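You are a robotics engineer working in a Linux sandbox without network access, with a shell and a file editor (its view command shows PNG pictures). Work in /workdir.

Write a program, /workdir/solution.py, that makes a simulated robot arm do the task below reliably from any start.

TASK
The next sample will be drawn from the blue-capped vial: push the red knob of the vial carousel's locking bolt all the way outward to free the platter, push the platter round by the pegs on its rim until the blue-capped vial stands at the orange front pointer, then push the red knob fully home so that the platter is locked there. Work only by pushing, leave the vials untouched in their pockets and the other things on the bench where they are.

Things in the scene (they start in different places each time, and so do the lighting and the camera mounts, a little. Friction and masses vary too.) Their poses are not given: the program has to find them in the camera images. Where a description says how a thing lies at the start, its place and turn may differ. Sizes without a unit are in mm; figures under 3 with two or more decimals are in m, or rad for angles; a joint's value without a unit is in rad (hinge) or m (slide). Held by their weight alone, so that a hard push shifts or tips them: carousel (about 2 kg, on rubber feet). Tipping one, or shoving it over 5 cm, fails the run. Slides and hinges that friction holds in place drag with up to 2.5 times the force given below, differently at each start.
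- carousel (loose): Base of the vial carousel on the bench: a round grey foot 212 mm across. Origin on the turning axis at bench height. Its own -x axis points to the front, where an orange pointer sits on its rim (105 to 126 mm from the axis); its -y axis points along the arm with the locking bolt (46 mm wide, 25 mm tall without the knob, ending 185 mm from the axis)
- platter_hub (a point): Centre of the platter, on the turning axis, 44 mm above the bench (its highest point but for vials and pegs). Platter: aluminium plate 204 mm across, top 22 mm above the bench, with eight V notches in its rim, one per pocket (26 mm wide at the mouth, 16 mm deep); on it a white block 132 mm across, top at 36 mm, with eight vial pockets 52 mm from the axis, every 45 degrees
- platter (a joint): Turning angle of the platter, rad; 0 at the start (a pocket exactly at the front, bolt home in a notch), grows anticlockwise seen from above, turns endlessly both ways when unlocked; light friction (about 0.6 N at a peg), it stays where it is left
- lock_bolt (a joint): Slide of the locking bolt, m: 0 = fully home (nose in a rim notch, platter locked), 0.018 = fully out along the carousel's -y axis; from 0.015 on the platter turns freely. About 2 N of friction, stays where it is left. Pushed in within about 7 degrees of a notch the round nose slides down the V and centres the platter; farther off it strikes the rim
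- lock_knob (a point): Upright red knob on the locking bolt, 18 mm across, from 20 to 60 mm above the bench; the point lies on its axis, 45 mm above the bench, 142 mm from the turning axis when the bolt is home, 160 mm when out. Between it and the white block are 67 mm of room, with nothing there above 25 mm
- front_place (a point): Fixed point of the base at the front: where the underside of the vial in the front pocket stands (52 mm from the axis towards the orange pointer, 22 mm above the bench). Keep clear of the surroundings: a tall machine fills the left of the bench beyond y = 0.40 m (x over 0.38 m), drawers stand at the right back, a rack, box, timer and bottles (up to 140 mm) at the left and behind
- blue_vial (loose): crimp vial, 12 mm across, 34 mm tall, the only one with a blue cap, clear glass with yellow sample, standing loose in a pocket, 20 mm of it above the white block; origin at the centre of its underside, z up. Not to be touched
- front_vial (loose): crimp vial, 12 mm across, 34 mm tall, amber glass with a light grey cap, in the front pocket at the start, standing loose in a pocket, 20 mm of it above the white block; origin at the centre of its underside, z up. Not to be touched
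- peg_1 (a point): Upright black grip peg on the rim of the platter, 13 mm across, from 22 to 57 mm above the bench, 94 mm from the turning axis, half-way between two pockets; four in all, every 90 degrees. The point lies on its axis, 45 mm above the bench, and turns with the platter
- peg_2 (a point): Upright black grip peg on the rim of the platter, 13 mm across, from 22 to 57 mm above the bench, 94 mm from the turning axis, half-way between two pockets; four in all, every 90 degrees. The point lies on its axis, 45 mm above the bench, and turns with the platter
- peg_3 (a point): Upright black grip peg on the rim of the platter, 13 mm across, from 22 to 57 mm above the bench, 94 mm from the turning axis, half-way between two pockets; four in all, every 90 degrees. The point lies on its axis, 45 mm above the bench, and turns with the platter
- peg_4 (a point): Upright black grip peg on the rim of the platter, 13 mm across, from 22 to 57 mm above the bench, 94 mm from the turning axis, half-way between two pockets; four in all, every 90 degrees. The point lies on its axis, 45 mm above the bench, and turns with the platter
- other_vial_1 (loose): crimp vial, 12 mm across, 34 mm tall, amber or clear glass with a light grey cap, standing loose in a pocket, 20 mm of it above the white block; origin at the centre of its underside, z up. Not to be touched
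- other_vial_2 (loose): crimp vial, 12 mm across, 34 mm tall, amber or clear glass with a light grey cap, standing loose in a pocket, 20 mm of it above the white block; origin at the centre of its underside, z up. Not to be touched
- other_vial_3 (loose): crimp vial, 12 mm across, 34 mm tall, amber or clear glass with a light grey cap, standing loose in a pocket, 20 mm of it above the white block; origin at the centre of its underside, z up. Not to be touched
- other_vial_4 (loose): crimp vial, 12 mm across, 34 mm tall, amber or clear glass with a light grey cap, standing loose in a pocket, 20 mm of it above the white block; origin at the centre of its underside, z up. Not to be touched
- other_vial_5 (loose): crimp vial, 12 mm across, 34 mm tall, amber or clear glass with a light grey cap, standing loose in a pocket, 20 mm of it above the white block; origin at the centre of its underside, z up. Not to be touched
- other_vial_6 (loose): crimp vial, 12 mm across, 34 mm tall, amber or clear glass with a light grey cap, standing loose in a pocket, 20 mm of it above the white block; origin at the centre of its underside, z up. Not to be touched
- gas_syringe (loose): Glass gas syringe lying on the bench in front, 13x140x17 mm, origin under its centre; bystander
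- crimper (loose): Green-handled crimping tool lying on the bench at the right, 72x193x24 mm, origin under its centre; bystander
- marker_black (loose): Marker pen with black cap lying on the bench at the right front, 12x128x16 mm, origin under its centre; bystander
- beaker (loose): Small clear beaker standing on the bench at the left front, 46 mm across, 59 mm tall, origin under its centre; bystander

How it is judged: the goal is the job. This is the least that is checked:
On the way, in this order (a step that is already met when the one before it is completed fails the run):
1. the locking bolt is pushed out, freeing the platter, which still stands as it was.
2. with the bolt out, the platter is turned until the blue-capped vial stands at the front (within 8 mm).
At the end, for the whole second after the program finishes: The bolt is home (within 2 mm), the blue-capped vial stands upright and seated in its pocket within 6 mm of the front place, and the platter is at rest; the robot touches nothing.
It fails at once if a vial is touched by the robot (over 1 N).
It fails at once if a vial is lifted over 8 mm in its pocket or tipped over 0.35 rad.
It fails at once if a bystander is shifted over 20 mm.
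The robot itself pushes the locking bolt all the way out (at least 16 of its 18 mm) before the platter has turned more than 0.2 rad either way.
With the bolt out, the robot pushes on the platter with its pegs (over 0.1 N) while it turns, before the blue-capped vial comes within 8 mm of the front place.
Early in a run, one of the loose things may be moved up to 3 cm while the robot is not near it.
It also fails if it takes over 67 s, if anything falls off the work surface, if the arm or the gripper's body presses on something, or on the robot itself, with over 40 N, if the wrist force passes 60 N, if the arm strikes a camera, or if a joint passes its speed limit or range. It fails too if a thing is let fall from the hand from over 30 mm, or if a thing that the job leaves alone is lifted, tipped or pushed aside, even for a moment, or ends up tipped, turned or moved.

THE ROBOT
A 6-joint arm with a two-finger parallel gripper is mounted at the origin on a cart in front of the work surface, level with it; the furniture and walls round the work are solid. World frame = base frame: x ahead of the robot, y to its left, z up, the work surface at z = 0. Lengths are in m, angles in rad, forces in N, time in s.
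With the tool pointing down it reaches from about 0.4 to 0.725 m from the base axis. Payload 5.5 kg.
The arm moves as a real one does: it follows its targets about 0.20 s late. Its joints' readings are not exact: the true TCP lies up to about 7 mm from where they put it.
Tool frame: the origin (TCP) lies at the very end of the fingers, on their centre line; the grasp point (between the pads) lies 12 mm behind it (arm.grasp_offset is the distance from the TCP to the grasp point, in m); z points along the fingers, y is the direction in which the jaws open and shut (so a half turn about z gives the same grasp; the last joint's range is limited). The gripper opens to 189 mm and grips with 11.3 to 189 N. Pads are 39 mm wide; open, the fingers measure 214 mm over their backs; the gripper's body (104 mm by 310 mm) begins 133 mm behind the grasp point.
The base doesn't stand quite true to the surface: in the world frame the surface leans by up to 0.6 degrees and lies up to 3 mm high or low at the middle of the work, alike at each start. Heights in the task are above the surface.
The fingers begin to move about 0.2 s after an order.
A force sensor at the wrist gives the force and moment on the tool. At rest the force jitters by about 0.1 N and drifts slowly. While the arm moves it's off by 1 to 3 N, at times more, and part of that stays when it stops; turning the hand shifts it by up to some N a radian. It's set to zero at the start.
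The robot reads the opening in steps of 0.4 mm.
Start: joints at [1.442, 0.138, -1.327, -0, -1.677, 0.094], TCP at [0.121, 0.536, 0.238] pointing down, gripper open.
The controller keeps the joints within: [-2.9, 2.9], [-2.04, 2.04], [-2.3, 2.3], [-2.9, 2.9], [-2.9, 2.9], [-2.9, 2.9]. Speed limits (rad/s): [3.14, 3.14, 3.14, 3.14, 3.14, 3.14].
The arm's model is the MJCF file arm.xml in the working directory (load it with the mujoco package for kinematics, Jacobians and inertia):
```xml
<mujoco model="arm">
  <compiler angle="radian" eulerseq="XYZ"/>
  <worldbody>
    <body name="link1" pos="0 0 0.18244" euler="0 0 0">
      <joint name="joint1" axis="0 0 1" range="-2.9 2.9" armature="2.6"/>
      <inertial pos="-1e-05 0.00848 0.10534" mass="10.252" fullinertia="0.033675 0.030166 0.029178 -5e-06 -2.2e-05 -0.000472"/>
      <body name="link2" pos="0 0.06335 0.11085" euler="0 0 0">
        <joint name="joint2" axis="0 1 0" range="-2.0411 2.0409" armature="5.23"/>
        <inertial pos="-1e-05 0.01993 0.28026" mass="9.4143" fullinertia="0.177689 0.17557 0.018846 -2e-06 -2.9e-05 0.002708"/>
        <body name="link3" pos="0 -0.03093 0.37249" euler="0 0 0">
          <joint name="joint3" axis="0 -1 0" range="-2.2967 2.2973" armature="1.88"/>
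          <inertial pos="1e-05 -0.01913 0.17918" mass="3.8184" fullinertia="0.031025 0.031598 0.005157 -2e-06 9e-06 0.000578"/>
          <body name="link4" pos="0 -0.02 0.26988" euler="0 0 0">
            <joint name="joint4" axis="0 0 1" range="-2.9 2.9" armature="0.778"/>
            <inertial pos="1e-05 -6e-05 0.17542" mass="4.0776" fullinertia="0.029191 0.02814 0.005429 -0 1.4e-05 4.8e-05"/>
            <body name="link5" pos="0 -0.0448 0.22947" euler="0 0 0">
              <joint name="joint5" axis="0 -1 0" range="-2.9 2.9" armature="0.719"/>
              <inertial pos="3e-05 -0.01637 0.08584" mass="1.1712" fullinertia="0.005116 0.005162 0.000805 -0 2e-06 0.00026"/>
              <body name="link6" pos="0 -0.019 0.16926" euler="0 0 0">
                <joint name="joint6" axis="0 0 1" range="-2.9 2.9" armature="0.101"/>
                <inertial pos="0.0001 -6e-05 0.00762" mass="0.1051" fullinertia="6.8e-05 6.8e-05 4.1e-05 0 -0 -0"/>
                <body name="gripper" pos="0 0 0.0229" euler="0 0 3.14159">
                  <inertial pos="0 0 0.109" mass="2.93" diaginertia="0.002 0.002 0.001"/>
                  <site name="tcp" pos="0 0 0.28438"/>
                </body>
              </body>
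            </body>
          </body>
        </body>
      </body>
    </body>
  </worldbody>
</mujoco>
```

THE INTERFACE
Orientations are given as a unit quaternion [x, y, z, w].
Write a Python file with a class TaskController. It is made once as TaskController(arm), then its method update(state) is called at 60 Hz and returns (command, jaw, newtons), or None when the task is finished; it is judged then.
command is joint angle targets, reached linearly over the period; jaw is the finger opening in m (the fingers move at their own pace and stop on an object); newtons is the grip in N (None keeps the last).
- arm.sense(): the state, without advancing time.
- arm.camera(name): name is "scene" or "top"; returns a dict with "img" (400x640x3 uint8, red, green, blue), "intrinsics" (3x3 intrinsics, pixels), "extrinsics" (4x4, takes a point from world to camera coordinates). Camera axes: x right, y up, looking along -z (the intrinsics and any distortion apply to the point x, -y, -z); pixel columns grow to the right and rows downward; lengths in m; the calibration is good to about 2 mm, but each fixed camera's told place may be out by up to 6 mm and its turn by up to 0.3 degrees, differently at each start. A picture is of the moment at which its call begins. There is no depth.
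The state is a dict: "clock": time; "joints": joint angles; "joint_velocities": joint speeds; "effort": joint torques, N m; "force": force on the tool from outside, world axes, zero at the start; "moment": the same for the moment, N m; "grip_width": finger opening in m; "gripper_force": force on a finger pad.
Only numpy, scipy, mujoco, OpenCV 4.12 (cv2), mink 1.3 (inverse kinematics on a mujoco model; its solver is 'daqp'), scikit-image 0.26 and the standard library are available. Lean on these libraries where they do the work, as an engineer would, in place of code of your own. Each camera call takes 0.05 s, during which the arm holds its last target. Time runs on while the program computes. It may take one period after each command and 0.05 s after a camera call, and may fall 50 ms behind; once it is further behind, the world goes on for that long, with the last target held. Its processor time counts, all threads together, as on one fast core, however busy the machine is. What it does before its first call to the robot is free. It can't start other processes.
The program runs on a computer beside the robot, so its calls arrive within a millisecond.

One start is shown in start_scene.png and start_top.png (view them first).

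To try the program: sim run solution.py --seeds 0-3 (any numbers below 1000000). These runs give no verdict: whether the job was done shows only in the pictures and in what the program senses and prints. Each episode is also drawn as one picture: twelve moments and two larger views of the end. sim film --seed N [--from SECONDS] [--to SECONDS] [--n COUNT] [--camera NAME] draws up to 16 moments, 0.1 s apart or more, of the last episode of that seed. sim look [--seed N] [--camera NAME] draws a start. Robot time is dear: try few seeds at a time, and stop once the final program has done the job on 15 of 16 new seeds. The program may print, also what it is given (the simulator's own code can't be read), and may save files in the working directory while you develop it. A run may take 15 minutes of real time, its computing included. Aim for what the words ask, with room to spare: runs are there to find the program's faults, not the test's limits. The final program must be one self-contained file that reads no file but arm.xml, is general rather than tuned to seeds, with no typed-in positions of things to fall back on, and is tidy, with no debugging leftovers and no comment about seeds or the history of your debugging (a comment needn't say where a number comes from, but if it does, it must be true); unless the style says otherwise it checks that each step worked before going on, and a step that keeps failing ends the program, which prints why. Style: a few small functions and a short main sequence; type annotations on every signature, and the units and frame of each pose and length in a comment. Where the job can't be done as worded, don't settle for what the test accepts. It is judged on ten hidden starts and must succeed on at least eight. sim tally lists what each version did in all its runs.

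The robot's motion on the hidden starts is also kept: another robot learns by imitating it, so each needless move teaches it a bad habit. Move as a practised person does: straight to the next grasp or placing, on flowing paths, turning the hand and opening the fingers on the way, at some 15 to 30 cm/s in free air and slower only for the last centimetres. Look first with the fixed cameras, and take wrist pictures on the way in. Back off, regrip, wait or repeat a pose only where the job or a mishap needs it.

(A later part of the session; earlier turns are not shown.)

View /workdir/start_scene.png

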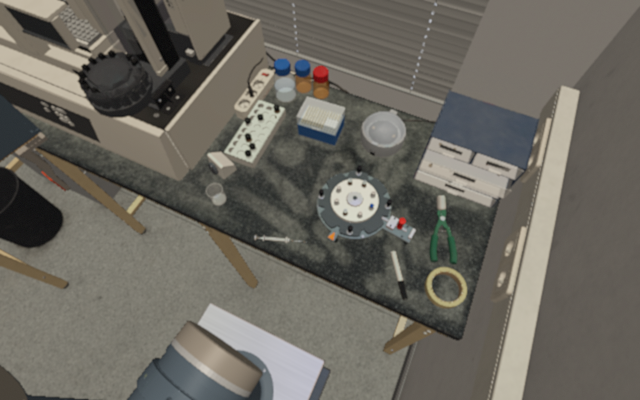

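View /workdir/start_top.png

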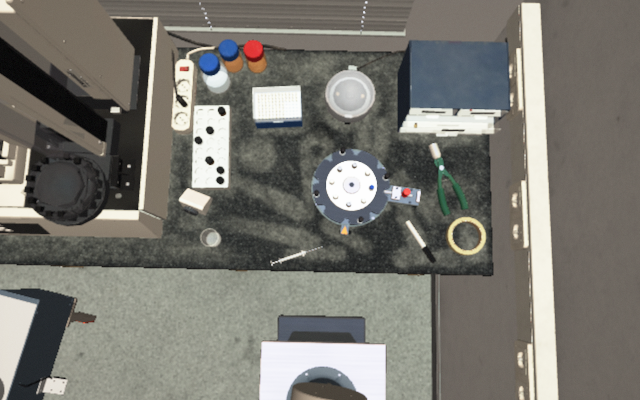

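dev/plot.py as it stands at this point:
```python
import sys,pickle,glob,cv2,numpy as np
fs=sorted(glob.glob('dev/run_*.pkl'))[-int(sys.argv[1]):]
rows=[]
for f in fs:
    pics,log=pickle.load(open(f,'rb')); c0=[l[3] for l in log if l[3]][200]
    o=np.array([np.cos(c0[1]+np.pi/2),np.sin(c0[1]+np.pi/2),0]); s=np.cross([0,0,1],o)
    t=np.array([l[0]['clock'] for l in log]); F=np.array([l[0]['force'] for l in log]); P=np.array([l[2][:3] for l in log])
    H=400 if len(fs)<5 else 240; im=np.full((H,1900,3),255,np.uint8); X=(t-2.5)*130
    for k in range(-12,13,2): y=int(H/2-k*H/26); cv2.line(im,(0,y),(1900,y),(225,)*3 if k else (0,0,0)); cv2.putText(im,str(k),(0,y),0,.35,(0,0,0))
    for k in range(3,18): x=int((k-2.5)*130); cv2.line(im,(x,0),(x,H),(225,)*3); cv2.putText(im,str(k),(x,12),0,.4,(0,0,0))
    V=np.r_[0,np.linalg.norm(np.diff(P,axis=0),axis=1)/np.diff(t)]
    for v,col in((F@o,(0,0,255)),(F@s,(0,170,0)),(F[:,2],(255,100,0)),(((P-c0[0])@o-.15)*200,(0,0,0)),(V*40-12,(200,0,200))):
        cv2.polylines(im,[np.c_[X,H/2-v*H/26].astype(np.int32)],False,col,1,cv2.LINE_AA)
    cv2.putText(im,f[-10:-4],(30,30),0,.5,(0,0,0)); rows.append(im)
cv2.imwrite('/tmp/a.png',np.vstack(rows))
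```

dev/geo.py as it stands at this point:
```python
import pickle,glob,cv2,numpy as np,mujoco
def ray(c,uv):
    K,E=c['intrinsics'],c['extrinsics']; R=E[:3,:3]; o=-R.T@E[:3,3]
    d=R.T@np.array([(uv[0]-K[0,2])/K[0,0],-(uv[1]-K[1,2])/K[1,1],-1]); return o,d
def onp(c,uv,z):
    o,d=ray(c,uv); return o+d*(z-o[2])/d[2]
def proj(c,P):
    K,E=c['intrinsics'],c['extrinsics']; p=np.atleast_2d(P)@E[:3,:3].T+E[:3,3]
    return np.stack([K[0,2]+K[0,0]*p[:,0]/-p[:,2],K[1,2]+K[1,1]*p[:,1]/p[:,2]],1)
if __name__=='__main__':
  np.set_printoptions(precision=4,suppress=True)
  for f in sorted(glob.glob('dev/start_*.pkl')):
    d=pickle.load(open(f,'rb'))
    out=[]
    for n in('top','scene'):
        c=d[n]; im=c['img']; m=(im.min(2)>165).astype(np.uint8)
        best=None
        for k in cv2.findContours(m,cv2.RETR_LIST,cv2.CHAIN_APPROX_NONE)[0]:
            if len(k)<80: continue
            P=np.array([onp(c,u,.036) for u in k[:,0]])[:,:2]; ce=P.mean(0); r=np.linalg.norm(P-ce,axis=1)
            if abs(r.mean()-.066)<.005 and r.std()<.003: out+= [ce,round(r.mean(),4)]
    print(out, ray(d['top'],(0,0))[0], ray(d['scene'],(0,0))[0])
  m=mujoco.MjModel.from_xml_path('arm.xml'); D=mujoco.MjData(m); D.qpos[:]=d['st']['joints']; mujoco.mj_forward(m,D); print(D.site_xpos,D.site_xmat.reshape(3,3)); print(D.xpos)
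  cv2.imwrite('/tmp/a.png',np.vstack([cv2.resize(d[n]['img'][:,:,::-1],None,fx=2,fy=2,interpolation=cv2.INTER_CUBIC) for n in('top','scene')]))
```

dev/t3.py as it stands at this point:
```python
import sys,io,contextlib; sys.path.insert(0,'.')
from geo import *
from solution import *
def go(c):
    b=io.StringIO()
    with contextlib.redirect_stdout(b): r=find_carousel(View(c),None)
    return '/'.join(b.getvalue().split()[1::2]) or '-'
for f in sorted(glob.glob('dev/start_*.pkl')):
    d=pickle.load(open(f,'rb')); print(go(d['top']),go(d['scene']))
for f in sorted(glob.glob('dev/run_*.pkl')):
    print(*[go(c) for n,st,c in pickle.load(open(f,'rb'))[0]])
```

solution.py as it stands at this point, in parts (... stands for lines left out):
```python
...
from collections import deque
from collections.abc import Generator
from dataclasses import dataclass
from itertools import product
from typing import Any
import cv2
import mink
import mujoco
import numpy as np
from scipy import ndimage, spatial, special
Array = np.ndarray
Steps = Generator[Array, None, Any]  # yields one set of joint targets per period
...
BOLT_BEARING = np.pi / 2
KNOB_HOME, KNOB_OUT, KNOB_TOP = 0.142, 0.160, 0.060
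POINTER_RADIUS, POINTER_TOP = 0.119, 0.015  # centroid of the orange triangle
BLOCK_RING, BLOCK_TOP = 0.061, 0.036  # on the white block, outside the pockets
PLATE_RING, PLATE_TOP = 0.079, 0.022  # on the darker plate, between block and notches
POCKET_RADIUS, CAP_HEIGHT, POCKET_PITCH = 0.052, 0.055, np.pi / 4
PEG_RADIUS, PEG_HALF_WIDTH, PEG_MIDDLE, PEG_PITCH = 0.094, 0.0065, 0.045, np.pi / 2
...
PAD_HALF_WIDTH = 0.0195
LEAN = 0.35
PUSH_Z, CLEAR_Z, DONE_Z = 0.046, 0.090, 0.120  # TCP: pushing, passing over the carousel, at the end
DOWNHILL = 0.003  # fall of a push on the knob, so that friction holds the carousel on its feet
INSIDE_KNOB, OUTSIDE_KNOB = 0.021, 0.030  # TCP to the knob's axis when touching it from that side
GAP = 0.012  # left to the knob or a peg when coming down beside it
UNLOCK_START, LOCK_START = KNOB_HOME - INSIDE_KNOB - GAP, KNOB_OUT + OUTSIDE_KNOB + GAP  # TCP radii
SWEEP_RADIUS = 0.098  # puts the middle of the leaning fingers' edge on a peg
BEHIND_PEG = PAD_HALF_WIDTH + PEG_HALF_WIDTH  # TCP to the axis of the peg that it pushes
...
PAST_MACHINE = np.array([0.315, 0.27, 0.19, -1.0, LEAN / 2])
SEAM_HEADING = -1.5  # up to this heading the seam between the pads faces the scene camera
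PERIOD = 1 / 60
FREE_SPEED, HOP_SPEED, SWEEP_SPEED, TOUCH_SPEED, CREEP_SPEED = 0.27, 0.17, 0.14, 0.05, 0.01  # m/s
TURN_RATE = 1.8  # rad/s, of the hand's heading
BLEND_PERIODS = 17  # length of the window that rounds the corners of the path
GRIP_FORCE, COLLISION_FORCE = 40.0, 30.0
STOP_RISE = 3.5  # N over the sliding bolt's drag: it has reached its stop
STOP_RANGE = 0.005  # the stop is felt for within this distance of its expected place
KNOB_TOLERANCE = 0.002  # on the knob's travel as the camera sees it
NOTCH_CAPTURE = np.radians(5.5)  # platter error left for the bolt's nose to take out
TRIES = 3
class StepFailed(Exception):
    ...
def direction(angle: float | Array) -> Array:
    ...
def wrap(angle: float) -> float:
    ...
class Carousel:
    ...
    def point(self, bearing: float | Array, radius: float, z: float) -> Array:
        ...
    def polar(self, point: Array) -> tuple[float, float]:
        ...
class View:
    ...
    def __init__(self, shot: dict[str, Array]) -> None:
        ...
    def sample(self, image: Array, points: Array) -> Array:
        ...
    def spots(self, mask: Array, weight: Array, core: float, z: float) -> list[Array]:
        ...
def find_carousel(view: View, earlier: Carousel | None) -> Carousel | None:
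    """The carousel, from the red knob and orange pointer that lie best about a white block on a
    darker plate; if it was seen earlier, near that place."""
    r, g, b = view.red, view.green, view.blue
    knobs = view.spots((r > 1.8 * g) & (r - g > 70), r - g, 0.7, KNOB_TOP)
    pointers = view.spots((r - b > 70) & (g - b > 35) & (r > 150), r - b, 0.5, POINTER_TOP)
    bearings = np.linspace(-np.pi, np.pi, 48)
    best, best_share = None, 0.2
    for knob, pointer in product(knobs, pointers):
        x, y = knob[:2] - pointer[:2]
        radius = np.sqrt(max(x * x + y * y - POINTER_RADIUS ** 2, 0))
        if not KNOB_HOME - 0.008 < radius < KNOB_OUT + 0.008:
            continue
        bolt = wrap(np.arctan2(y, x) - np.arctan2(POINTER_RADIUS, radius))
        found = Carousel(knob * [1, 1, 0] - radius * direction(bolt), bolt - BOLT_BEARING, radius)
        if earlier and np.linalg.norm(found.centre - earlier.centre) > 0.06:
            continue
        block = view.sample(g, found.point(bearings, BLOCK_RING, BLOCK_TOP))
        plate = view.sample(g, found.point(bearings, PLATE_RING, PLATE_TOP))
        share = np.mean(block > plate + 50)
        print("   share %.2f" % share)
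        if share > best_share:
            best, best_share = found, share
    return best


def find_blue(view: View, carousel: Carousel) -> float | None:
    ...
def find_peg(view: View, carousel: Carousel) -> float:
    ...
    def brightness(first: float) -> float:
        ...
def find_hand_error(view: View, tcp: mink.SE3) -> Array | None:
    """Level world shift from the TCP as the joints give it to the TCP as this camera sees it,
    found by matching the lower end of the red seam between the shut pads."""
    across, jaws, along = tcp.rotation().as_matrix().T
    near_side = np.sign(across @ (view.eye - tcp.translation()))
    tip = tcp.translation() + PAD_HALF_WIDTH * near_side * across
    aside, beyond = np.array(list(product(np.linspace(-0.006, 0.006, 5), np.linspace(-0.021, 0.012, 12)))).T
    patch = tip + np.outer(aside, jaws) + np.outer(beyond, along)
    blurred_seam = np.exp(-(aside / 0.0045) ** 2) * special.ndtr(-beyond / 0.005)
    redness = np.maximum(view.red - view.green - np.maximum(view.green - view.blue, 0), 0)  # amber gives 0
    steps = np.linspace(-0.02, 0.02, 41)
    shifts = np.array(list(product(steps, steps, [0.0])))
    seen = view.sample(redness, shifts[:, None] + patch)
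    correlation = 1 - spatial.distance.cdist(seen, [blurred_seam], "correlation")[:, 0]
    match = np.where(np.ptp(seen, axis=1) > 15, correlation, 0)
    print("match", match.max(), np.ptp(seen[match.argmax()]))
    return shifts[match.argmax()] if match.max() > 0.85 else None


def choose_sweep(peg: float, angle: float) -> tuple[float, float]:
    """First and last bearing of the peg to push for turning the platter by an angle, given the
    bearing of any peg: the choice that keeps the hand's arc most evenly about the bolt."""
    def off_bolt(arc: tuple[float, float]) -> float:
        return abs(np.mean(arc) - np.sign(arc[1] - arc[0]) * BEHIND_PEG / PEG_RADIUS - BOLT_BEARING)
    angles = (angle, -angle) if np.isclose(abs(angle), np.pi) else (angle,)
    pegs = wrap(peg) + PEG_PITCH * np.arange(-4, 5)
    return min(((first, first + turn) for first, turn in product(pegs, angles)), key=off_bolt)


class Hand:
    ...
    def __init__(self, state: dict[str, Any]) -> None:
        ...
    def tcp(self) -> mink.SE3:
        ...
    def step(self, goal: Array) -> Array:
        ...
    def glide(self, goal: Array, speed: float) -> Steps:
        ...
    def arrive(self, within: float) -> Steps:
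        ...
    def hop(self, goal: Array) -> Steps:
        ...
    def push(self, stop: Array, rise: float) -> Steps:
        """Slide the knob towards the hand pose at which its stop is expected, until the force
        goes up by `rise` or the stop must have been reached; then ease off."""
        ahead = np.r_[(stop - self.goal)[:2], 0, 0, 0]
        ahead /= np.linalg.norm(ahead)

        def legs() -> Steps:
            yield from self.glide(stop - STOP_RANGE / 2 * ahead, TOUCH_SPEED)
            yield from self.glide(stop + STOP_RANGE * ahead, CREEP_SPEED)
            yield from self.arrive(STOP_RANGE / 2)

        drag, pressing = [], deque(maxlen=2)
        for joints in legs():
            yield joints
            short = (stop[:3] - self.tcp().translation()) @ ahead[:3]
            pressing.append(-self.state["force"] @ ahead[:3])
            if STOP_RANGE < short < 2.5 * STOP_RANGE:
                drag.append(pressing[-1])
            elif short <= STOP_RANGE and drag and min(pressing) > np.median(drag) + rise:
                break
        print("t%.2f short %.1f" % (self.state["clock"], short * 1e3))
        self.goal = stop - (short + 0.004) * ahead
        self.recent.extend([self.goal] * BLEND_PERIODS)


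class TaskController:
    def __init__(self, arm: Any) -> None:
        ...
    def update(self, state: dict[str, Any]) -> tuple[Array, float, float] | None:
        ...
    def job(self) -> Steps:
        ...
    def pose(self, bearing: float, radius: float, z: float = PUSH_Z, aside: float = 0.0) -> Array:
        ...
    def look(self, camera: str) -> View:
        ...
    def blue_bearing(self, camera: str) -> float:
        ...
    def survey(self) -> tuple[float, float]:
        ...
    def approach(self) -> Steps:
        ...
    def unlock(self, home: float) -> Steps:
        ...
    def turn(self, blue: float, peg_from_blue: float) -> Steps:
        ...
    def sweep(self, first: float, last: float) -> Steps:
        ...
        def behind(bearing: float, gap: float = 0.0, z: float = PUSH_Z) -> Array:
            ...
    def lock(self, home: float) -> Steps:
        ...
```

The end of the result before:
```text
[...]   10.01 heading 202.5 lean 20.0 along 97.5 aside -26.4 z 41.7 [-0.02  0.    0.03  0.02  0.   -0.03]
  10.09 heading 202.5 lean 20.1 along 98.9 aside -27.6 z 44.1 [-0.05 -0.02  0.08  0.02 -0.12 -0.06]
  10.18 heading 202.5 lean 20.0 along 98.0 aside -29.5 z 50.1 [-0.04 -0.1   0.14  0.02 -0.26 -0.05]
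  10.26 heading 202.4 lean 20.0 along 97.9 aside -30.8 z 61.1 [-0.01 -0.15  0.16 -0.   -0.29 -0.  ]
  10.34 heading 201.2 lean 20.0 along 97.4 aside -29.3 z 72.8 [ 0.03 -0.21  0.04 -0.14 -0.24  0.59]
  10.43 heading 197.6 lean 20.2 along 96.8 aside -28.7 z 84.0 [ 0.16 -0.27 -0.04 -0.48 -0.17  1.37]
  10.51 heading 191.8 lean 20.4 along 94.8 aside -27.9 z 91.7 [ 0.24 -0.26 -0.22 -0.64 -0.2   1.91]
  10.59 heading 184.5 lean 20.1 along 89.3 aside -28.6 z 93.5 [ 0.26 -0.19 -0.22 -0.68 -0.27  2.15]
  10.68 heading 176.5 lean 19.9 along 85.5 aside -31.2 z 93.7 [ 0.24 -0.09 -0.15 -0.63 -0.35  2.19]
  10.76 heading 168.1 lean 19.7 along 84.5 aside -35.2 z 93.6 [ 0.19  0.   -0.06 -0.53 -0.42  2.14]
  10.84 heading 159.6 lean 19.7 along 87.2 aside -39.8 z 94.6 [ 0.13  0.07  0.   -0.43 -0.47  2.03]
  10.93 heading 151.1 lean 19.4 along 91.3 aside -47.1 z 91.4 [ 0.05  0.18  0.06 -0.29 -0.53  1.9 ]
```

```bash
cd /workdir; sed -i '/share %.2f/d; s/best_share = None, 0.2$/best_share = None, 0.25/' solution.py
cat > dev/fault.py <<'E'

def _timed(f):
    def g(*a):
        t=time.process_time(); r=f(*a); print('      ',f.__name__,'%.3f'%(time.process_time()-t)); return r
    return g
find_hand_error=_timed(find_hand_error); find_carousel=_timed(find_carousel)
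_push=Hand.push; _n=[0]
def _p(s,stop,rise):
    _n[0]+=1
    if _n[0] in (1,3):
        d=np.r_[(stop-s.goal)[:2],0,0,0]; stop=stop-d/np.linalg.norm(d)*.010
    return (yield from _push(s,stop,rise))
Hand.push=_p
class TaskController(TaskController):
    n=0
    def survey(s):
        r=super().survey(); s.carousel.centre=s.carousel.centre+[.02,.022,0]; return r
    def sweep(s,a,b):
        s.n+=1
        yield from super().sweep(a,b+(np.radians(-11 if a<b else -11) if s.n==1 else 0))
E
cat solution.py dev/tail.py dev/fault.py > dev/dbg.py; sim run dev/dbg.py --seeds 14,15; python dev/plot.py 2; python dev/clear.py 2
```

View /tmp/a.png

```text
seed 14: ran (19.71 s, 0.12 s of it while the program computed)
  peaks (forces smoothed over 0.04 s; joint_speed as a share of its limit): {'wrist_N': 12.24, 'joint_speed': 0.49}
  printed:
           find_carousel 0.009
    t0.00 centre [576.3  61.6] yaw 20.7 knob 141.0
       blue 44.1
           find_carousel 0.004
    t0.10 centre [576.8  61.6] yaw 21.1 knob 143.2
           find_carousel 0.004
    t2.85 centre [576.8  61.7] yaw 21.2 knob 143.3
    match 0.9648411850066717 45.067192
       hand error [-3.  6.]
           find_hand_error 0.645
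           find_carousel 0.004
    t3.16 centre [576.8  61.6] yaw 21.1 knob 143.2
    match 0.985678698501539 46.85836
       hand error [-3.  6.]
           find_hand_error 0.146
    t4.46 short 4.9
           find_carousel 0.004
    t4.54 centre [576.7  61.8] yaw 21.2 knob 146.8
    match 0.989047521787531 51.21429
       hand error [-4.  6.]
           find_hand_error 0.012
    t5.96 short -1.4
           find_carousel 0.004
    t6.31 centre [576.9  61.3] yaw 21.3 knob 161.4
    match 0.9934671745151664 48.32674
       hand error [-4.  6.]
           find_hand_error 0.013
       blue -11.2
       blue -1.1
    t14.12 short -2.9
           find_carousel 0.004
    t15.28 centre [577.   61.2] yaw 21.3 knob 148.6
       blue -1.1
    t17.16 short 0.8
           find_carousel 0.004
    t18.31 centre [577.  62.] yaw 21.4 knob 143.3
       blue -0.4
    The blue-capped vial stands at the pointer and the bolt is home.
    /workdir/dev/run_1799219826339866145.pkl
seed 15: ran (20.53 s, 0.32 s of it while the program computed)
  peaks (forces smoothed over 0.04 s; joint_speed as a share of its limit): {'wrist_N': 9.16, 'joint_speed': 0.43}
  printed:
           find_carousel 0.008
    t0.00 centre [555.4  14.3] yaw -25.8 knob 142.1
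       blue 45.7
           find_carousel 0.008
    t0.10 centre [550.6   8.6] yaw -25.8 knob 142.0
           find_carousel 0.008
    t2.80 centre [550.6   8.7] yaw -25.8 knob 142.0
    match 0.9516590866995682 35.316013
       hand error [-8.  0.]
           find_hand_error 0.528
           find_carousel 0.004
    t3.16 centre [550.6   8.7] yaw -25.7 knob 142.0
    match 0.9814686811001743 42.315865
       hand error [-8. -2.]
           find_hand_error 0.119
    t5.03 short -2.7
           find_carousel 0.004
    t5.31 centre [550.4   8.4] yaw -25.9 knob 153.3
    match 0.9152852050210265 27.725075
       hand error [-7. -2.]
           find_hand_error 0.094
    t6.54 short 0.6
           find_carousel 0.008
    t6.89 centre [550.3   8. ] yaw -25.8 knob 159.0
    match 0.9362251931048984 29.254686
       hand error [-7. -2.]
           find_hand_error 0.179
       blue -10.7
       blue -1.0
    t14.51 short -2.6
           find_carousel 0.008
    t15.64 centre [550.4   8.2] yaw -25.6 knob 149.3
       blue -0.8
    t17.91 short -2.6
           find_carousel 0.004
    t19.04 centre [551.3  10.2] yaw -25.6 knob 142.1
       blue -0.6
    The blue-capped vial stands at the pointer and the bolt is home.
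    /workdir/dev/run_1799219816798903753.pkl
seed 14 drawn, picture: /workdir/pics/film_21_14.png
seed 15 drawn, picture: /workdir/pics/film_21_15.png
2 run
903753 vial 23 block 22 drawers 86 machine 28 zmin 41 q6 [0.09 1.24] q3 -1.82 peg first <4mm at t=8.24 max gap 0.24
      at t [11.96  8.12  2.25]
866145 vial 17 block 16 drawers 24 machine 9 zmin 41 q6 [-0.3   0.59] q3 -1.78 peg first <4mm at t=7.66 max gap 0.19
      at t [ 7.94 16.64  2.3 ]
```

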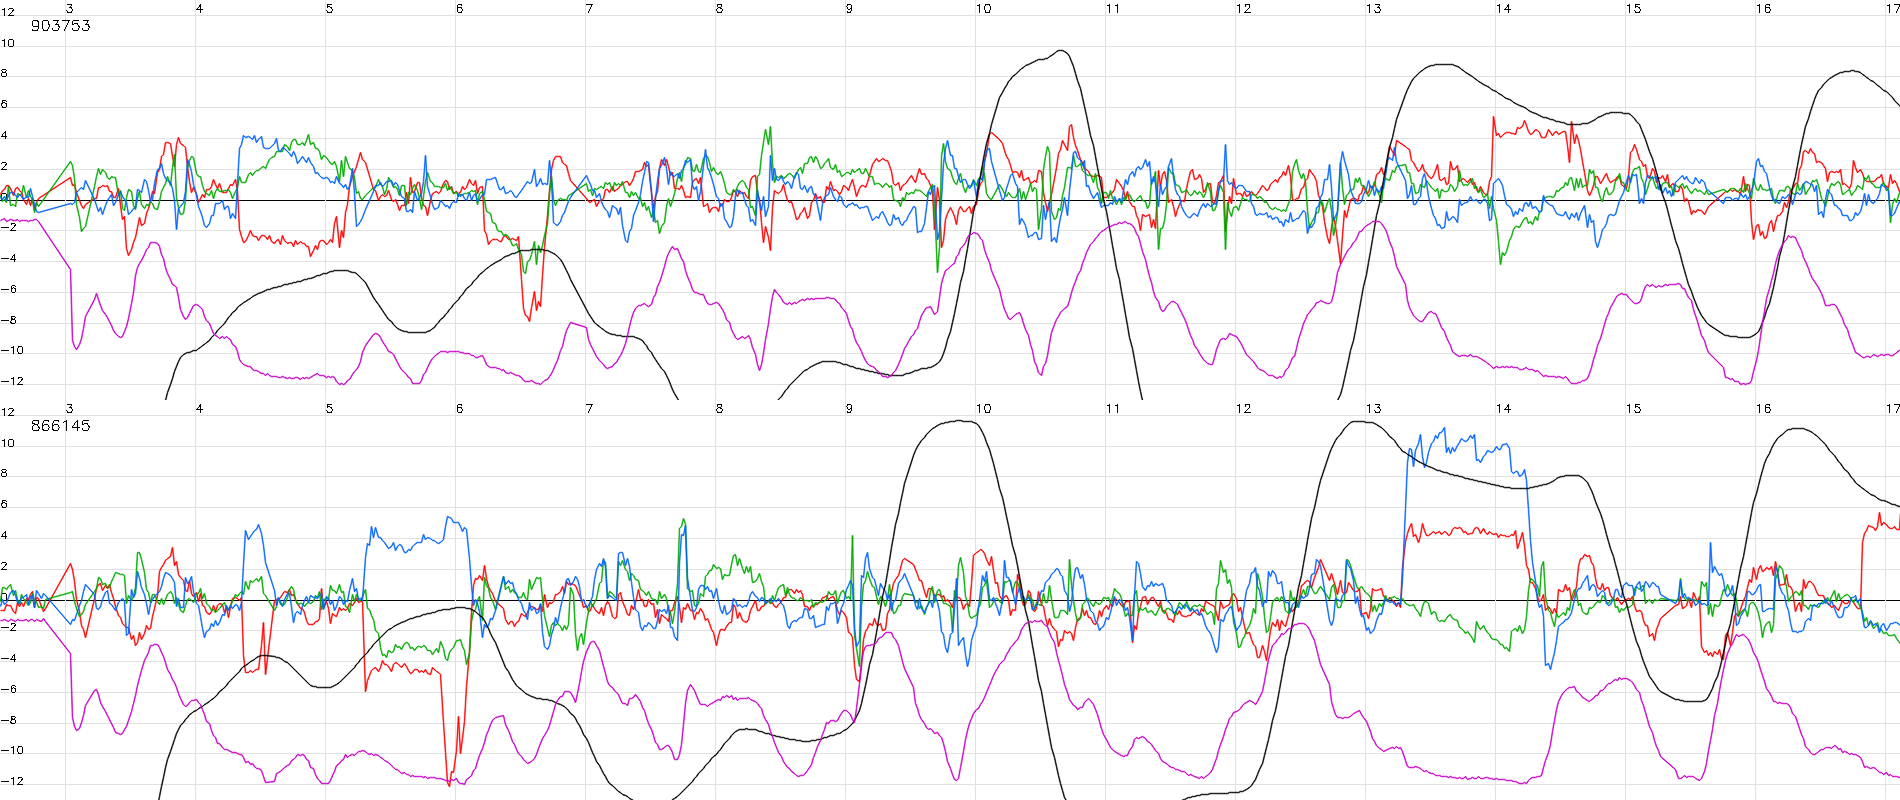

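```bash
cd /workdir; python - <<'E'
s=open('solution.py').read()
a=s.index("    steps = np.linspace(-0.02"); b=s.index("def choose_sweep")
s=s[:a]+'''    shift = np.zeros(3)
    for steps in (0.003 * np.arange(-7, 8), 0.001 * np.arange(-3, 4)):  # coarse, then fine
        shifts = shift + np.array(list(product(steps, steps, [0.0])))
        seen = view.sample(redness, shifts[:, None] + patch)
        correlation = 1 - spatial.distance.cdist(seen, [blurred_seam], "correlation")[:, 0]
        match = np.where(np.ptp(seen, axis=1) > 15, correlation, 0)
        shift = shifts[match.argmax()]
    return shift if match.max() > 0.85 else None


'''+s[b:]
s=''.join(l for l in s.splitlines(True) if 'print("t%.2f' not in l)
open('solution.py','w').write(s)
E
cat solution.py; cat > dev/t3.py <<'E'
import sys; sys.path.insert(0,'.')
from geo import *
from solution import *
for f in sorted(glob.glob('dev/run_*.pkl'))[2:]:
    print(*[None if (e:=find_hand_error(View(c),Hand(st).tcp())) is None else np.round(e[:2]*1e3) for n,st,c in pickle.load(open(f,'rb'))[0] if n=='scene'])
E
python dev/t3.py
```

```text
"""Bring the blue-capped vial of the carousel to the front pointer, by pushing only.

The shut fingers push the locking bolt out, sweep one peg round the axis and push the bolt home.

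Lengths are in m, angles in rad, forces in N, times in s. Points are in the world frame.
A bearing is an angle about the carousel's axis, anticlockwise from its front pointer, and a
radius is a distance from that axis. A hand pose is [x, y, z, heading, lean]: the TCP, the world
angle of the jaws' axis seen from above, and the angle by which that axis points upward.
"""
from collections import deque
from collections.abc import Generator
from dataclasses import dataclass
from itertools import product
from typing import Any

import cv2
import mink
import mujoco
import numpy as np
from scipy import ndimage, spatial, special

Array = np.ndarray
Steps = Generator[Array, None, Any]  # yields one set of joint targets per period

# The carousel: radii from its axis, widths, and heights above the bench (m); angles (rad).
BOLT_BEARING = np.pi / 2
KNOB_HOME, KNOB_OUT, KNOB_TOP = 0.142, 0.160, 0.060
POINTER_RADIUS, POINTER_TOP = 0.119, 0.015  # centroid of the orange triangle
BLOCK_RING, BLOCK_TOP = 0.061, 0.036  # on the white block, outside the pockets
PLATE_RING, PLATE_TOP = 0.079, 0.022  # on the darker plate, between block and notches
POCKET_RADIUS, CAP_HEIGHT, POCKET_PITCH = 0.052, 0.055, np.pi / 4
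PEG_RADIUS, PEG_HALF_WIDTH, PEG_MIDDLE, PEG_PITCH = 0.094, 0.0065, 0.045, np.pi / 2

# The shut fingers (m, rad). The hand leans towards the carousel's axis, which lifts the outer
# end of the gripper's long body over the drawers.
PAD_HALF_WIDTH = 0.0195
LEAN = 0.35
PUSH_Z, CLEAR_Z, DONE_Z = 0.046, 0.090, 0.120  # TCP: pushing, passing over the carousel, at the end
DOWNHILL = 0.003  # fall of a push on the knob, so that friction holds the carousel on its feet
INSIDE_KNOB, OUTSIDE_KNOB = 0.021, 0.030  # TCP to the knob's axis when touching it from that side
GAP = 0.012  # left to the knob or a peg when coming down beside it
UNLOCK_START, LOCK_START = KNOB_HOME - INSIDE_KNOB - GAP, KNOB_OUT + OUTSIDE_KNOB + GAP  # TCP radii
SWEEP_RADIUS = 0.098  # puts the middle of the leaning fingers' edge on a peg
BEHIND_PEG = PAD_HALF_WIDTH + PEG_HALF_WIDTH  # TCP to the axis of the peg that it pushes
# Hand pose on the way in that keeps the gripper's body off the tall machine on the left.
PAST_MACHINE = np.array([0.315, 0.27, 0.19, -1.0, LEAN / 2])
SEAM_HEADING = -1.5  # up to this heading the seam between the pads faces the scene camera

PERIOD = 1 / 60
FREE_SPEED, HOP_SPEED, SWEEP_SPEED, TOUCH_SPEED, CREEP_SPEED = 0.27, 0.17, 0.14, 0.05, 0.01  # m/s
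TURN_RATE = 1.8  # rad/s, of the hand's heading
BLEND_PERIODS = 17  # length of the window that rounds the corners of the path
GRIP_FORCE, COLLISION_FORCE = 40.0, 30.0
STOP_RISE = 3.5  # N over the sliding bolt's drag: it has reached its stop
STOP_RANGE = 0.005  # the stop is felt for within this distance of its expected place
KNOB_TOLERANCE = 0.002  # on the knob's travel as the camera sees it
NOTCH_CAPTURE = np.radians(5.5)  # platter error left for the bolt's nose to take out
TRIES = 3


class StepFailed(Exception):
    """A step cannot be done; the message says why."""


def direction(angle: float | Array) -> Array:
    """Level unit vector(s) at a world angle."""
    return np.stack([np.cos(angle), np.sin(angle), np.zeros_like(angle)], axis=-1)


def wrap(angle: float) -> float:
    """The same angle within -pi..pi."""
    return (angle + np.pi) % (2 * np.pi) - np.pi


@dataclass
class Carousel:
    centre: Array  # world point of the axis at bench height
    front: float  # world angle of the pointer, such that the bolt's lies within -pi..pi
    knob_radius: float  # as measured

    def point(self, bearing: float | Array, radius: float, z: float) -> Array:
        """World point(s) at a bearing, radius and height."""
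        return self.centre + radius * direction(self.front + bearing) + [0, 0, z]

    def polar(self, point: Array) -> tuple[float, float]:
        """Bearing and radius of a world point."""
        x, y = point[:2] - self.centre[:2]
        return wrap(np.arctan2(y, x) - self.front), np.hypot(x, y)


class View:
    """One picture from a fixed camera."""

    def __init__(self, shot: dict[str, Array]) -> None:
        self.red, self.green, self.blue = cv2.split(shot["img"].astype(np.float32))
        self.projection = shot["intrinsics"] @ np.diag([1, -1, -1]) @ shot["extrinsics"][:3]
        self.eye = np.linalg.inv(shot["extrinsics"])[:3, 3]  # world point of the camera

    def sample(self, image: Array, points: Array) -> Array:
        """Values of a one-channel image at world points (..., 3)."""
        u, v, w = np.moveaxis(points @ self.projection[:, :3].T + self.projection[:, 3], -1, 0)
        return ndimage.map_coordinates(image, [v / w, u / w], order=1)

    def spots(self, mask: Array, weight: Array, core: float, z: float) -> list[Array]:
        """World points, at height z, of the small patches in a mask. Each is the centroid of
        the part whose weight is above the share `core` of the patch's peak."""
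        to_plane = np.linalg.inv(np.c_[self.projection[:, :2], self.projection[:, 2:] @ [z, 1]])
        _, labels, stats, _ = cv2.connectedComponentsWithStats(mask.astype(np.uint8))
        points = []
        for label in np.flatnonzero((stats[:, 4] >= 3) & (stats[:, 4] <= 200)):
            left, top, width, height, _ = stats[label]
            box = np.s_[top:top + height, left:left + width]
            patch = weight[box] * (labels[box] == label)
            row, column = ndimage.center_of_mass(np.maximum(patch - core * patch.max(), 0))
            x, y, w = to_plane @ [left + column, top + row, 1]
            points.append(np.array([x / w, y / w, z]))
        return points


def find_carousel(view: View, earlier: Carousel | None) -> Carousel | None:
    """The carousel, from the red knob and orange pointer that lie best about a white block on a
    darker plate; if it was seen earlier, near that place."""
    r, g, b = view.red, view.green, view.blue
    knobs = view.spots((r > 1.8 * g) & (r - g > 70), r - g, 0.7, KNOB_TOP)
    pointers = view.spots((r - b > 70) & (g - b > 35) & (r > 150), r - b, 0.5, POINTER_TOP)
    bearings = np.linspace(-np.pi, np.pi, 48)
    best, best_share = None, 0.25
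    for knob, pointer in product(knobs, pointers):
        x, y = knob[:2] - pointer[:2]
        radius = np.sqrt(max(x * x + y * y - POINTER_RADIUS ** 2, 0))
        if not KNOB_HOME - 0.008 < radius < KNOB_OUT + 0.008:
            continue
        bolt = wrap(np.arctan2(y, x) - np.arctan2(POINTER_RADIUS, radius))
        found = Carousel(knob * [1, 1, 0] - radius * direction(bolt), bolt - BOLT_BEARING, radius)
        if earlier and np.linalg.norm(found.centre - earlier.centre) > 0.06:
            continue
        block = view.sample(g, found.point(bearings, BLOCK_RING, BLOCK_TOP))
        plate = view.sample(g, found.point(bearings, PLATE_RING, PLATE_TOP))
        share = np.mean(block > plate + 50)
        if share > best_share:
            best, best_share = found, share
    return best


def find_blue(view: View, carousel: Carousel) -> float | None:
    """Bearing of the blue cap."""
    blueness = view.blue - view.red
    for cap in view.spots((blueness > 45) & (view.blue - view.green > 25), blueness, 0.5, CAP_HEIGHT):
        bearing, radius = carousel.polar(cap)
        if abs(radius - POCKET_RADIUS) < 0.010:
            return bearing
    return None


def find_peg(view: View, carousel: Carousel) -> float:
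    """Bearing of one peg of the locked platter: of the places between pockets, the darker set."""
    def brightness(first: float) -> float:
        pegs = carousel.point(first + PEG_PITCH * np.arange(4), PEG_RADIUS, PEG_MIDDLE)
        return view.sample(view.green, pegs).mean()
    return min((POCKET_PITCH / 2, -POCKET_PITCH / 2), key=brightness)


def find_hand_error(view: View, tcp: mink.SE3) -> Array | None:
    """Level world shift from the TCP as the joints give it to the TCP as this camera sees it,
    found by matching the lower end of the red seam between the shut pads."""
    across, jaws, along = tcp.rotation().as_matrix().T
    near_side = np.sign(across @ (view.eye - tcp.translation()))
    tip = tcp.translation() + PAD_HALF_WIDTH * near_side * across
    aside, beyond = np.array(list(product(np.linspace(-0.006, 0.006, 5), np.linspace(-0.021, 0.012, 12)))).T
    patch = tip + np.outer(aside, jaws) + np.outer(beyond, along)
    blurred_seam = np.exp(-(aside / 0.0045) ** 2) * special.ndtr(-beyond / 0.005)
    redness = np.maximum(view.red - view.green - np.maximum(view.green - view.blue, 0), 0)  # amber gives 0
    shift = np.zeros(3)
    for steps in (0.003 * np.arange(-7, 8), 0.001 * np.arange(-3, 4)):  # coarse, then fine
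        shifts = shift + np.array(list(product(steps, steps, [0.0])))
        seen = view.sample(redness, shifts[:, None] + patch)
        correlation = 1 - spatial.distance.cdist(seen, [blurred_seam], "correlation")[:, 0]
        match = np.where(np.ptp(seen, axis=1) > 15, correlation, 0)
        shift = shifts[match.argmax()]
    return shift if match.max() > 0.85 else None


def choose_sweep(peg: float, angle: float) -> tuple[float, float]:
    """First and last bearing of the peg to push for turning the platter by an angle, given the
    bearing of any peg: the choice that keeps the hand's arc most evenly about the bolt."""
    def off_bolt(arc: tuple[float, float]) -> float:
        return abs(np.mean(arc) - np.sign(arc[1] - arc[0]) * BEHIND_PEG / PEG_RADIUS - BOLT_BEARING)
    angles = (angle, -angle) if np.isclose(abs(angle), np.pi) else (angle,)
    pegs = wrap(peg) + PEG_PITCH * np.arange(-4, 5)
    return min(((first, first + turn) for first, turn in product(pegs, angles)), key=off_bolt)


class Hand:
    """Moves the shut fingers along straight legs whose corners a moving average rounds off."""

    def __init__(self, state: dict[str, Any]) -> None:
        self.state = state
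        model = mujoco.MjModel.from_xml_path("arm.xml")
        self.commanded = mink.Configuration(model, state["joints"])
        self.sensed = mink.Configuration(model, state["joints"])
        self.task = mink.FrameTask("tcp", "site", position_cost=1.0, orientation_cost=1.0)
        self.weights = np.hanning(BLEND_PERIODS + 2)[1:-1]
        x, y, z = self.tcp().rotation().as_matrix()[:, 1]
        self.goal = np.r_[self.tcp().translation(), np.arctan2(y, x), np.arcsin(z)]  # before rounding
        self.recent = deque([self.goal] * BLEND_PERIODS, maxlen=BLEND_PERIODS)

    def tcp(self) -> mink.SE3:
        """The tool frame in the world, as the joints give it."""
        self.sensed.update(self.state["joints"])
        return self.sensed.get_transform_frame_to_world("tcp", "site")

    def step(self, goal: Array) -> Array:
        """Joint targets for the next period, given the path's next hand pose."""
        self.goal = goal
        self.recent.append(goal)
        *position, heading, lean = np.average(self.recent, axis=0, weights=self.weights)
        rotation = mink.SO3.from_rpy_radians(lean, 0, heading - np.pi / 2) @ mink.SO3.from_y_radians(np.pi)
        self.task.set_target(mink.SE3.from_rotation_and_translation(rotation, np.array(position)))
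        for _ in range(2):
            velocity = mink.solve_ik(self.commanded, [self.task], PERIOD, "daqp", damping=1e-6)
            self.commanded.integrate_inplace(velocity, PERIOD)
        return self.commanded.q

    def glide(self, goal: Array, speed: float) -> Steps:
        """One straight leg to a hand pose; it ends while the arm is still on its way."""
        leg = goal - self.goal
        duration = max(np.linalg.norm(leg[:3]) / speed, abs(leg[3]) / TURN_RATE, PERIOD)
        for pose in np.linspace(self.goal, goal, round(duration / PERIOD) + 1)[1:]:
            yield self.step(pose)

    def arrive(self, within: float) -> Steps:
        """Let the arm catch up until the TCP is this near the end of the last leg."""
        deadline = self.state["clock"] + 2.0
        while np.linalg.norm(self.tcp().translation() - self.goal[:3]) > within:
            if self.state["clock"] > deadline:
                raise StepFailed("the arm is held back from its target")
            yield self.step(self.goal)

    def hop(self, goal: Array) -> Steps:
        """Up, across and down to a hand pose; straight there if it is close by."""
        if np.linalg.norm((goal - self.goal)[:2]) > 0.02:
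            yield from self.glide(np.r_[self.goal[:2], max(self.goal[2], CLEAR_Z), self.goal[3:]], HOP_SPEED)
            yield from self.glide(np.r_[goal[:2], CLEAR_Z, goal[3:]], FREE_SPEED)
        yield from self.glide(goal, HOP_SPEED)

    def push(self, stop: Array, rise: float) -> Steps:
        """Slide the knob towards the hand pose at which its stop is expected, until the force
        goes up by `rise` or the stop must have been reached; then ease off."""
        ahead = np.r_[(stop - self.goal)[:2], 0, 0, 0]
        ahead /= np.linalg.norm(ahead)

        def legs() -> Steps:
            yield from self.glide(stop - STOP_RANGE / 2 * ahead, TOUCH_SPEED)
            yield from self.glide(stop + STOP_RANGE * ahead, CREEP_SPEED)
            yield from self.arrive(STOP_RANGE / 2)

        drag, pressing = [], deque(maxlen=2)
        for joints in legs():
            yield joints
            short = (stop[:3] - self.tcp().translation()) @ ahead[:3]
            pressing.append(-self.state["force"] @ ahead[:3])
            if STOP_RANGE < short < 2.5 * STOP_RANGE:
                drag.append(pressing[-1])
            elif short <= STOP_RANGE and drag and min(pressing) > np.median(drag) + rise:
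                break
        self.goal = stop - (short + 0.004) * ahead
        self.recent.extend([self.goal] * BLEND_PERIODS)


class TaskController:
    def __init__(self, arm: Any) -> None:
        cv2.setNumThreads(1)
        self.arm = arm
        self.hand = Hand(arm.sense())
        self.carousel: Carousel | None = None  # as last seen
        self.hand_error = np.zeros(3)  # the TCP as the scene camera sees it less the TCP by the joints
        self.steps = self.job()

    def update(self, state: dict[str, Any]) -> tuple[Array, float, float] | None:
        self.hand.state = state
        try:
            if np.linalg.norm(state["force"]) > COLLISION_FORCE:
                raise StepFailed("the hand has run into something")
            joints = next(self.steps, None)
        except StepFailed as failure:
            print(f"Gave up: {failure}.")
            return None
        return None if joints is None else (joints, 0.0, GRIP_FORCE)

    def job(self) -> Steps:
        """The main sequence."""
        blue, peg = self.survey()
        yield from self.approach()
        home = self.carousel.knob_radius
        yield from self.unlock(home)
        yield from self.turn(blue, peg - blue)
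        yield from self.lock(home)
        print("The blue-capped vial stands at the pointer and the bolt is home.")

    def pose(self, bearing: float, radius: float, z: float = PUSH_Z, aside: float = 0.0) -> Array:
        """Hand pose with the jaws' axis along a bearing and the TCP at a radius and height,
        `aside` to the anticlockwise side of that bearing."""
        heading = self.carousel.front + bearing
        tcp = self.carousel.point(bearing, radius, z) + aside * direction(heading + np.pi / 2)
        return np.r_[tcp - self.hand_error, heading, LEAN]

    def look(self, camera: str) -> View:
        """Take a picture and find the carousel anew in it."""
        for _ in range(TRIES):
            self.hand.state = self.arm.sense()
            view = View(self.arm.camera(camera))
            if carousel := find_carousel(view, self.carousel):
                self.carousel = carousel
                return view
        raise StepFailed(f"the {camera} camera does not show the carousel's knob and pointer")

    def blue_bearing(self, camera: str) -> float:
        """Bearing of the blue cap in a new picture."""
        for _ in range(TRIES):
            bearing = find_blue(View(self.arm.camera(camera)), self.carousel)
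            if bearing is not None:
                return bearing
        raise StepFailed(f"the {camera} camera does not show the blue cap")

    def survey(self) -> tuple[float, float]:
        """Bearings of the blue-capped vial's pocket and of one peg at the start."""
        peg = find_peg(self.look("top"), self.carousel)
        blue = round(self.blue_bearing("top") / POCKET_PITCH) * POCKET_PITCH
        self.look("scene")  # the hand will hide the carousel from the top camera
        return blue, peg

    def approach(self) -> Steps:
        """Swing in over the carousel. On the way, make sure that it stands where it was last
        seen, and find the fingers in the same picture, to cancel the camera's and joints' errors."""
        above = self.pose(BOLT_BEARING, UNLOCK_START / 2, CLEAR_Z + 0.01)
        above[3] = max(above[3], SEAM_HEADING)
        yield from self.hand.glide(PAST_MACHINE, FREE_SPEED)
        yield from self.hand.glide(above, FREE_SPEED)
        for _ in range(4 * TRIES):
            before = self.carousel.centre
            error = find_hand_error(self.look("scene"), self.hand.tcp())
            if error is not None and np.linalg.norm(self.carousel.centre - before) < 0.002:
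                self.hand_error = error
                return
            for _ in range(BLEND_PERIODS // 2):
                yield self.hand.step(above)
        raise StepFailed("the scene camera does not show the fingertips over a still carousel")

    def unlock(self, home: float) -> Steps:
        """Push the knob, seen at radius `home`, outward to its stop, and draw back from it."""
        for attempt in range(1, TRIES + 1):
            yield from self.hand.hop(self.pose(BOLT_BEARING, UNLOCK_START))
            stop = self.pose(BOLT_BEARING, KNOB_OUT - INSIDE_KNOB, PUSH_Z - DOWNHILL)
            yield from self.hand.push(stop, attempt * STOP_RISE)
            yield from self.hand.glide(self.pose(BOLT_BEARING, UNLOCK_START, PUSH_Z + 0.005), HOP_SPEED)
            yield from self.hand.arrive(0.022)
            error = find_hand_error(self.look("scene"), self.hand.tcp())
            if error is not None:
                self.hand_error = (self.hand_error + error) / 2
            if self.carousel.knob_radius - home > KNOB_OUT - KNOB_HOME - KNOB_TOLERANCE:
                return
        raise StepFailed("the bolt does not go all the way out")

    def turn(self, blue: float, peg_from_blue: float) -> Steps:
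        """Turn the blue cap from its bearing to the front, and come down outside the knob."""
        for _ in range(TRIES):
            yield from self.sweep(*choose_sweep(blue + peg_from_blue, -blue))
            yield from self.hand.hop(self.pose(BOLT_BEARING, LOCK_START))
            blue = self.blue_bearing("scene")
            if abs(blue) < NOTCH_CAPTURE:
                return
        raise StepFailed("the blue-capped vial does not come to the pointer")

    def sweep(self, first: float, last: float) -> Steps:
        """Come down behind the peg at one bearing and push it round to another."""
        way = np.sign(last - first)

        def behind(bearing: float, gap: float = 0.0, z: float = PUSH_Z) -> Array:
            return self.pose(bearing, SWEEP_RADIUS, z, -way * (BEHIND_PEG + gap))

        yield from self.hand.hop(behind(first, GAP))
        under_way = first + way * GAP / 3 / PEG_RADIUS
        yield from self.hand.glide(behind(under_way), TOUCH_SPEED)
        periods = int(abs(last - under_way) * SWEEP_RADIUS / SWEEP_SPEED / PERIOD) + 1
        for bearing in np.linspace(under_way, last, periods + 1)[1:]:
            yield self.hand.step(behind(bearing))
        yield from self.hand.arrive(0.004)
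        yield from self.hand.glide(behind(last, GAP / 2, PUSH_Z + 0.008), HOP_SPEED)

    def lock(self, home: float) -> Steps:
        """Push the knob back to the radius `home`, and lift the hand out of the camera's way."""
        for attempt in range(1, TRIES + 1):
            yield from self.hand.hop(self.pose(BOLT_BEARING, LOCK_START))
            stop = self.pose(BOLT_BEARING, KNOB_HOME + OUTSIDE_KNOB, PUSH_Z - DOWNHILL)
            yield from self.hand.push(stop, attempt * STOP_RISE)
            yield from self.hand.glide(self.pose(BOLT_BEARING, KNOB_HOME + OUTSIDE_KNOB + GAP, CLEAR_Z), HOP_SPEED)
            yield from self.hand.glide(self.pose(BOLT_BEARING, UNLOCK_START, DONE_Z), HOP_SPEED)
            yield from self.hand.arrive(0.005)
            self.look("scene")
            if abs(self.blue_bearing("scene")) > POCKET_PITCH / 4:
                raise StepFailed("the blue-capped vial has left the pointer")
            if self.carousel.knob_radius - home < KNOB_TOLERANCE:
                return
        raise StepFailed("the bolt does not go home")
[ 2. -1.] [ 1. -4.] [ 0. -3.] [ 1. -4.] [ 1. -3.]
[-5. -1.] [-6.  0.] [-8. -2.] [-4.  0.] [-5. -1.]
[-11.   0.] [-7.  0.] [-8.  0.] [-10.  -2.] [-9. -1.]
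[-11.   2.] [-12.   3.] [-14.   3.] [-13.   2.] [-13.   2.]
None [-1. -2.] [-4. -4.] [-4. -3.] [-4. -4.] [-4. -4.]
None [0. 4.] [0. 5.] [0. 5.] [0. 4.] [0. 4.]
None [-3.  6.] [-4.  6.] [-4.  6.] [-4.  6.] [-6.  4.] [-5.  5.]
None [-5.  1.] [-5.  1.] [-5.  1.] [-6.  1.] [-6.  2.] [-7.  0.] [-6.  1.]
None [-8.  0.] [-8. -2.] [-7. -2.] [-7. -2.] None None [-8. -3.] [-8. -3.] [-6. -2.] [-8. -3.]
None [-3.  6.] [-3.  6.] [-4.  6.] [-4.  6.] [-5.  5.] [-4.  6.] [-4.  6.] [-5.  5.] [-4.  5.] [-4.  5.]
```

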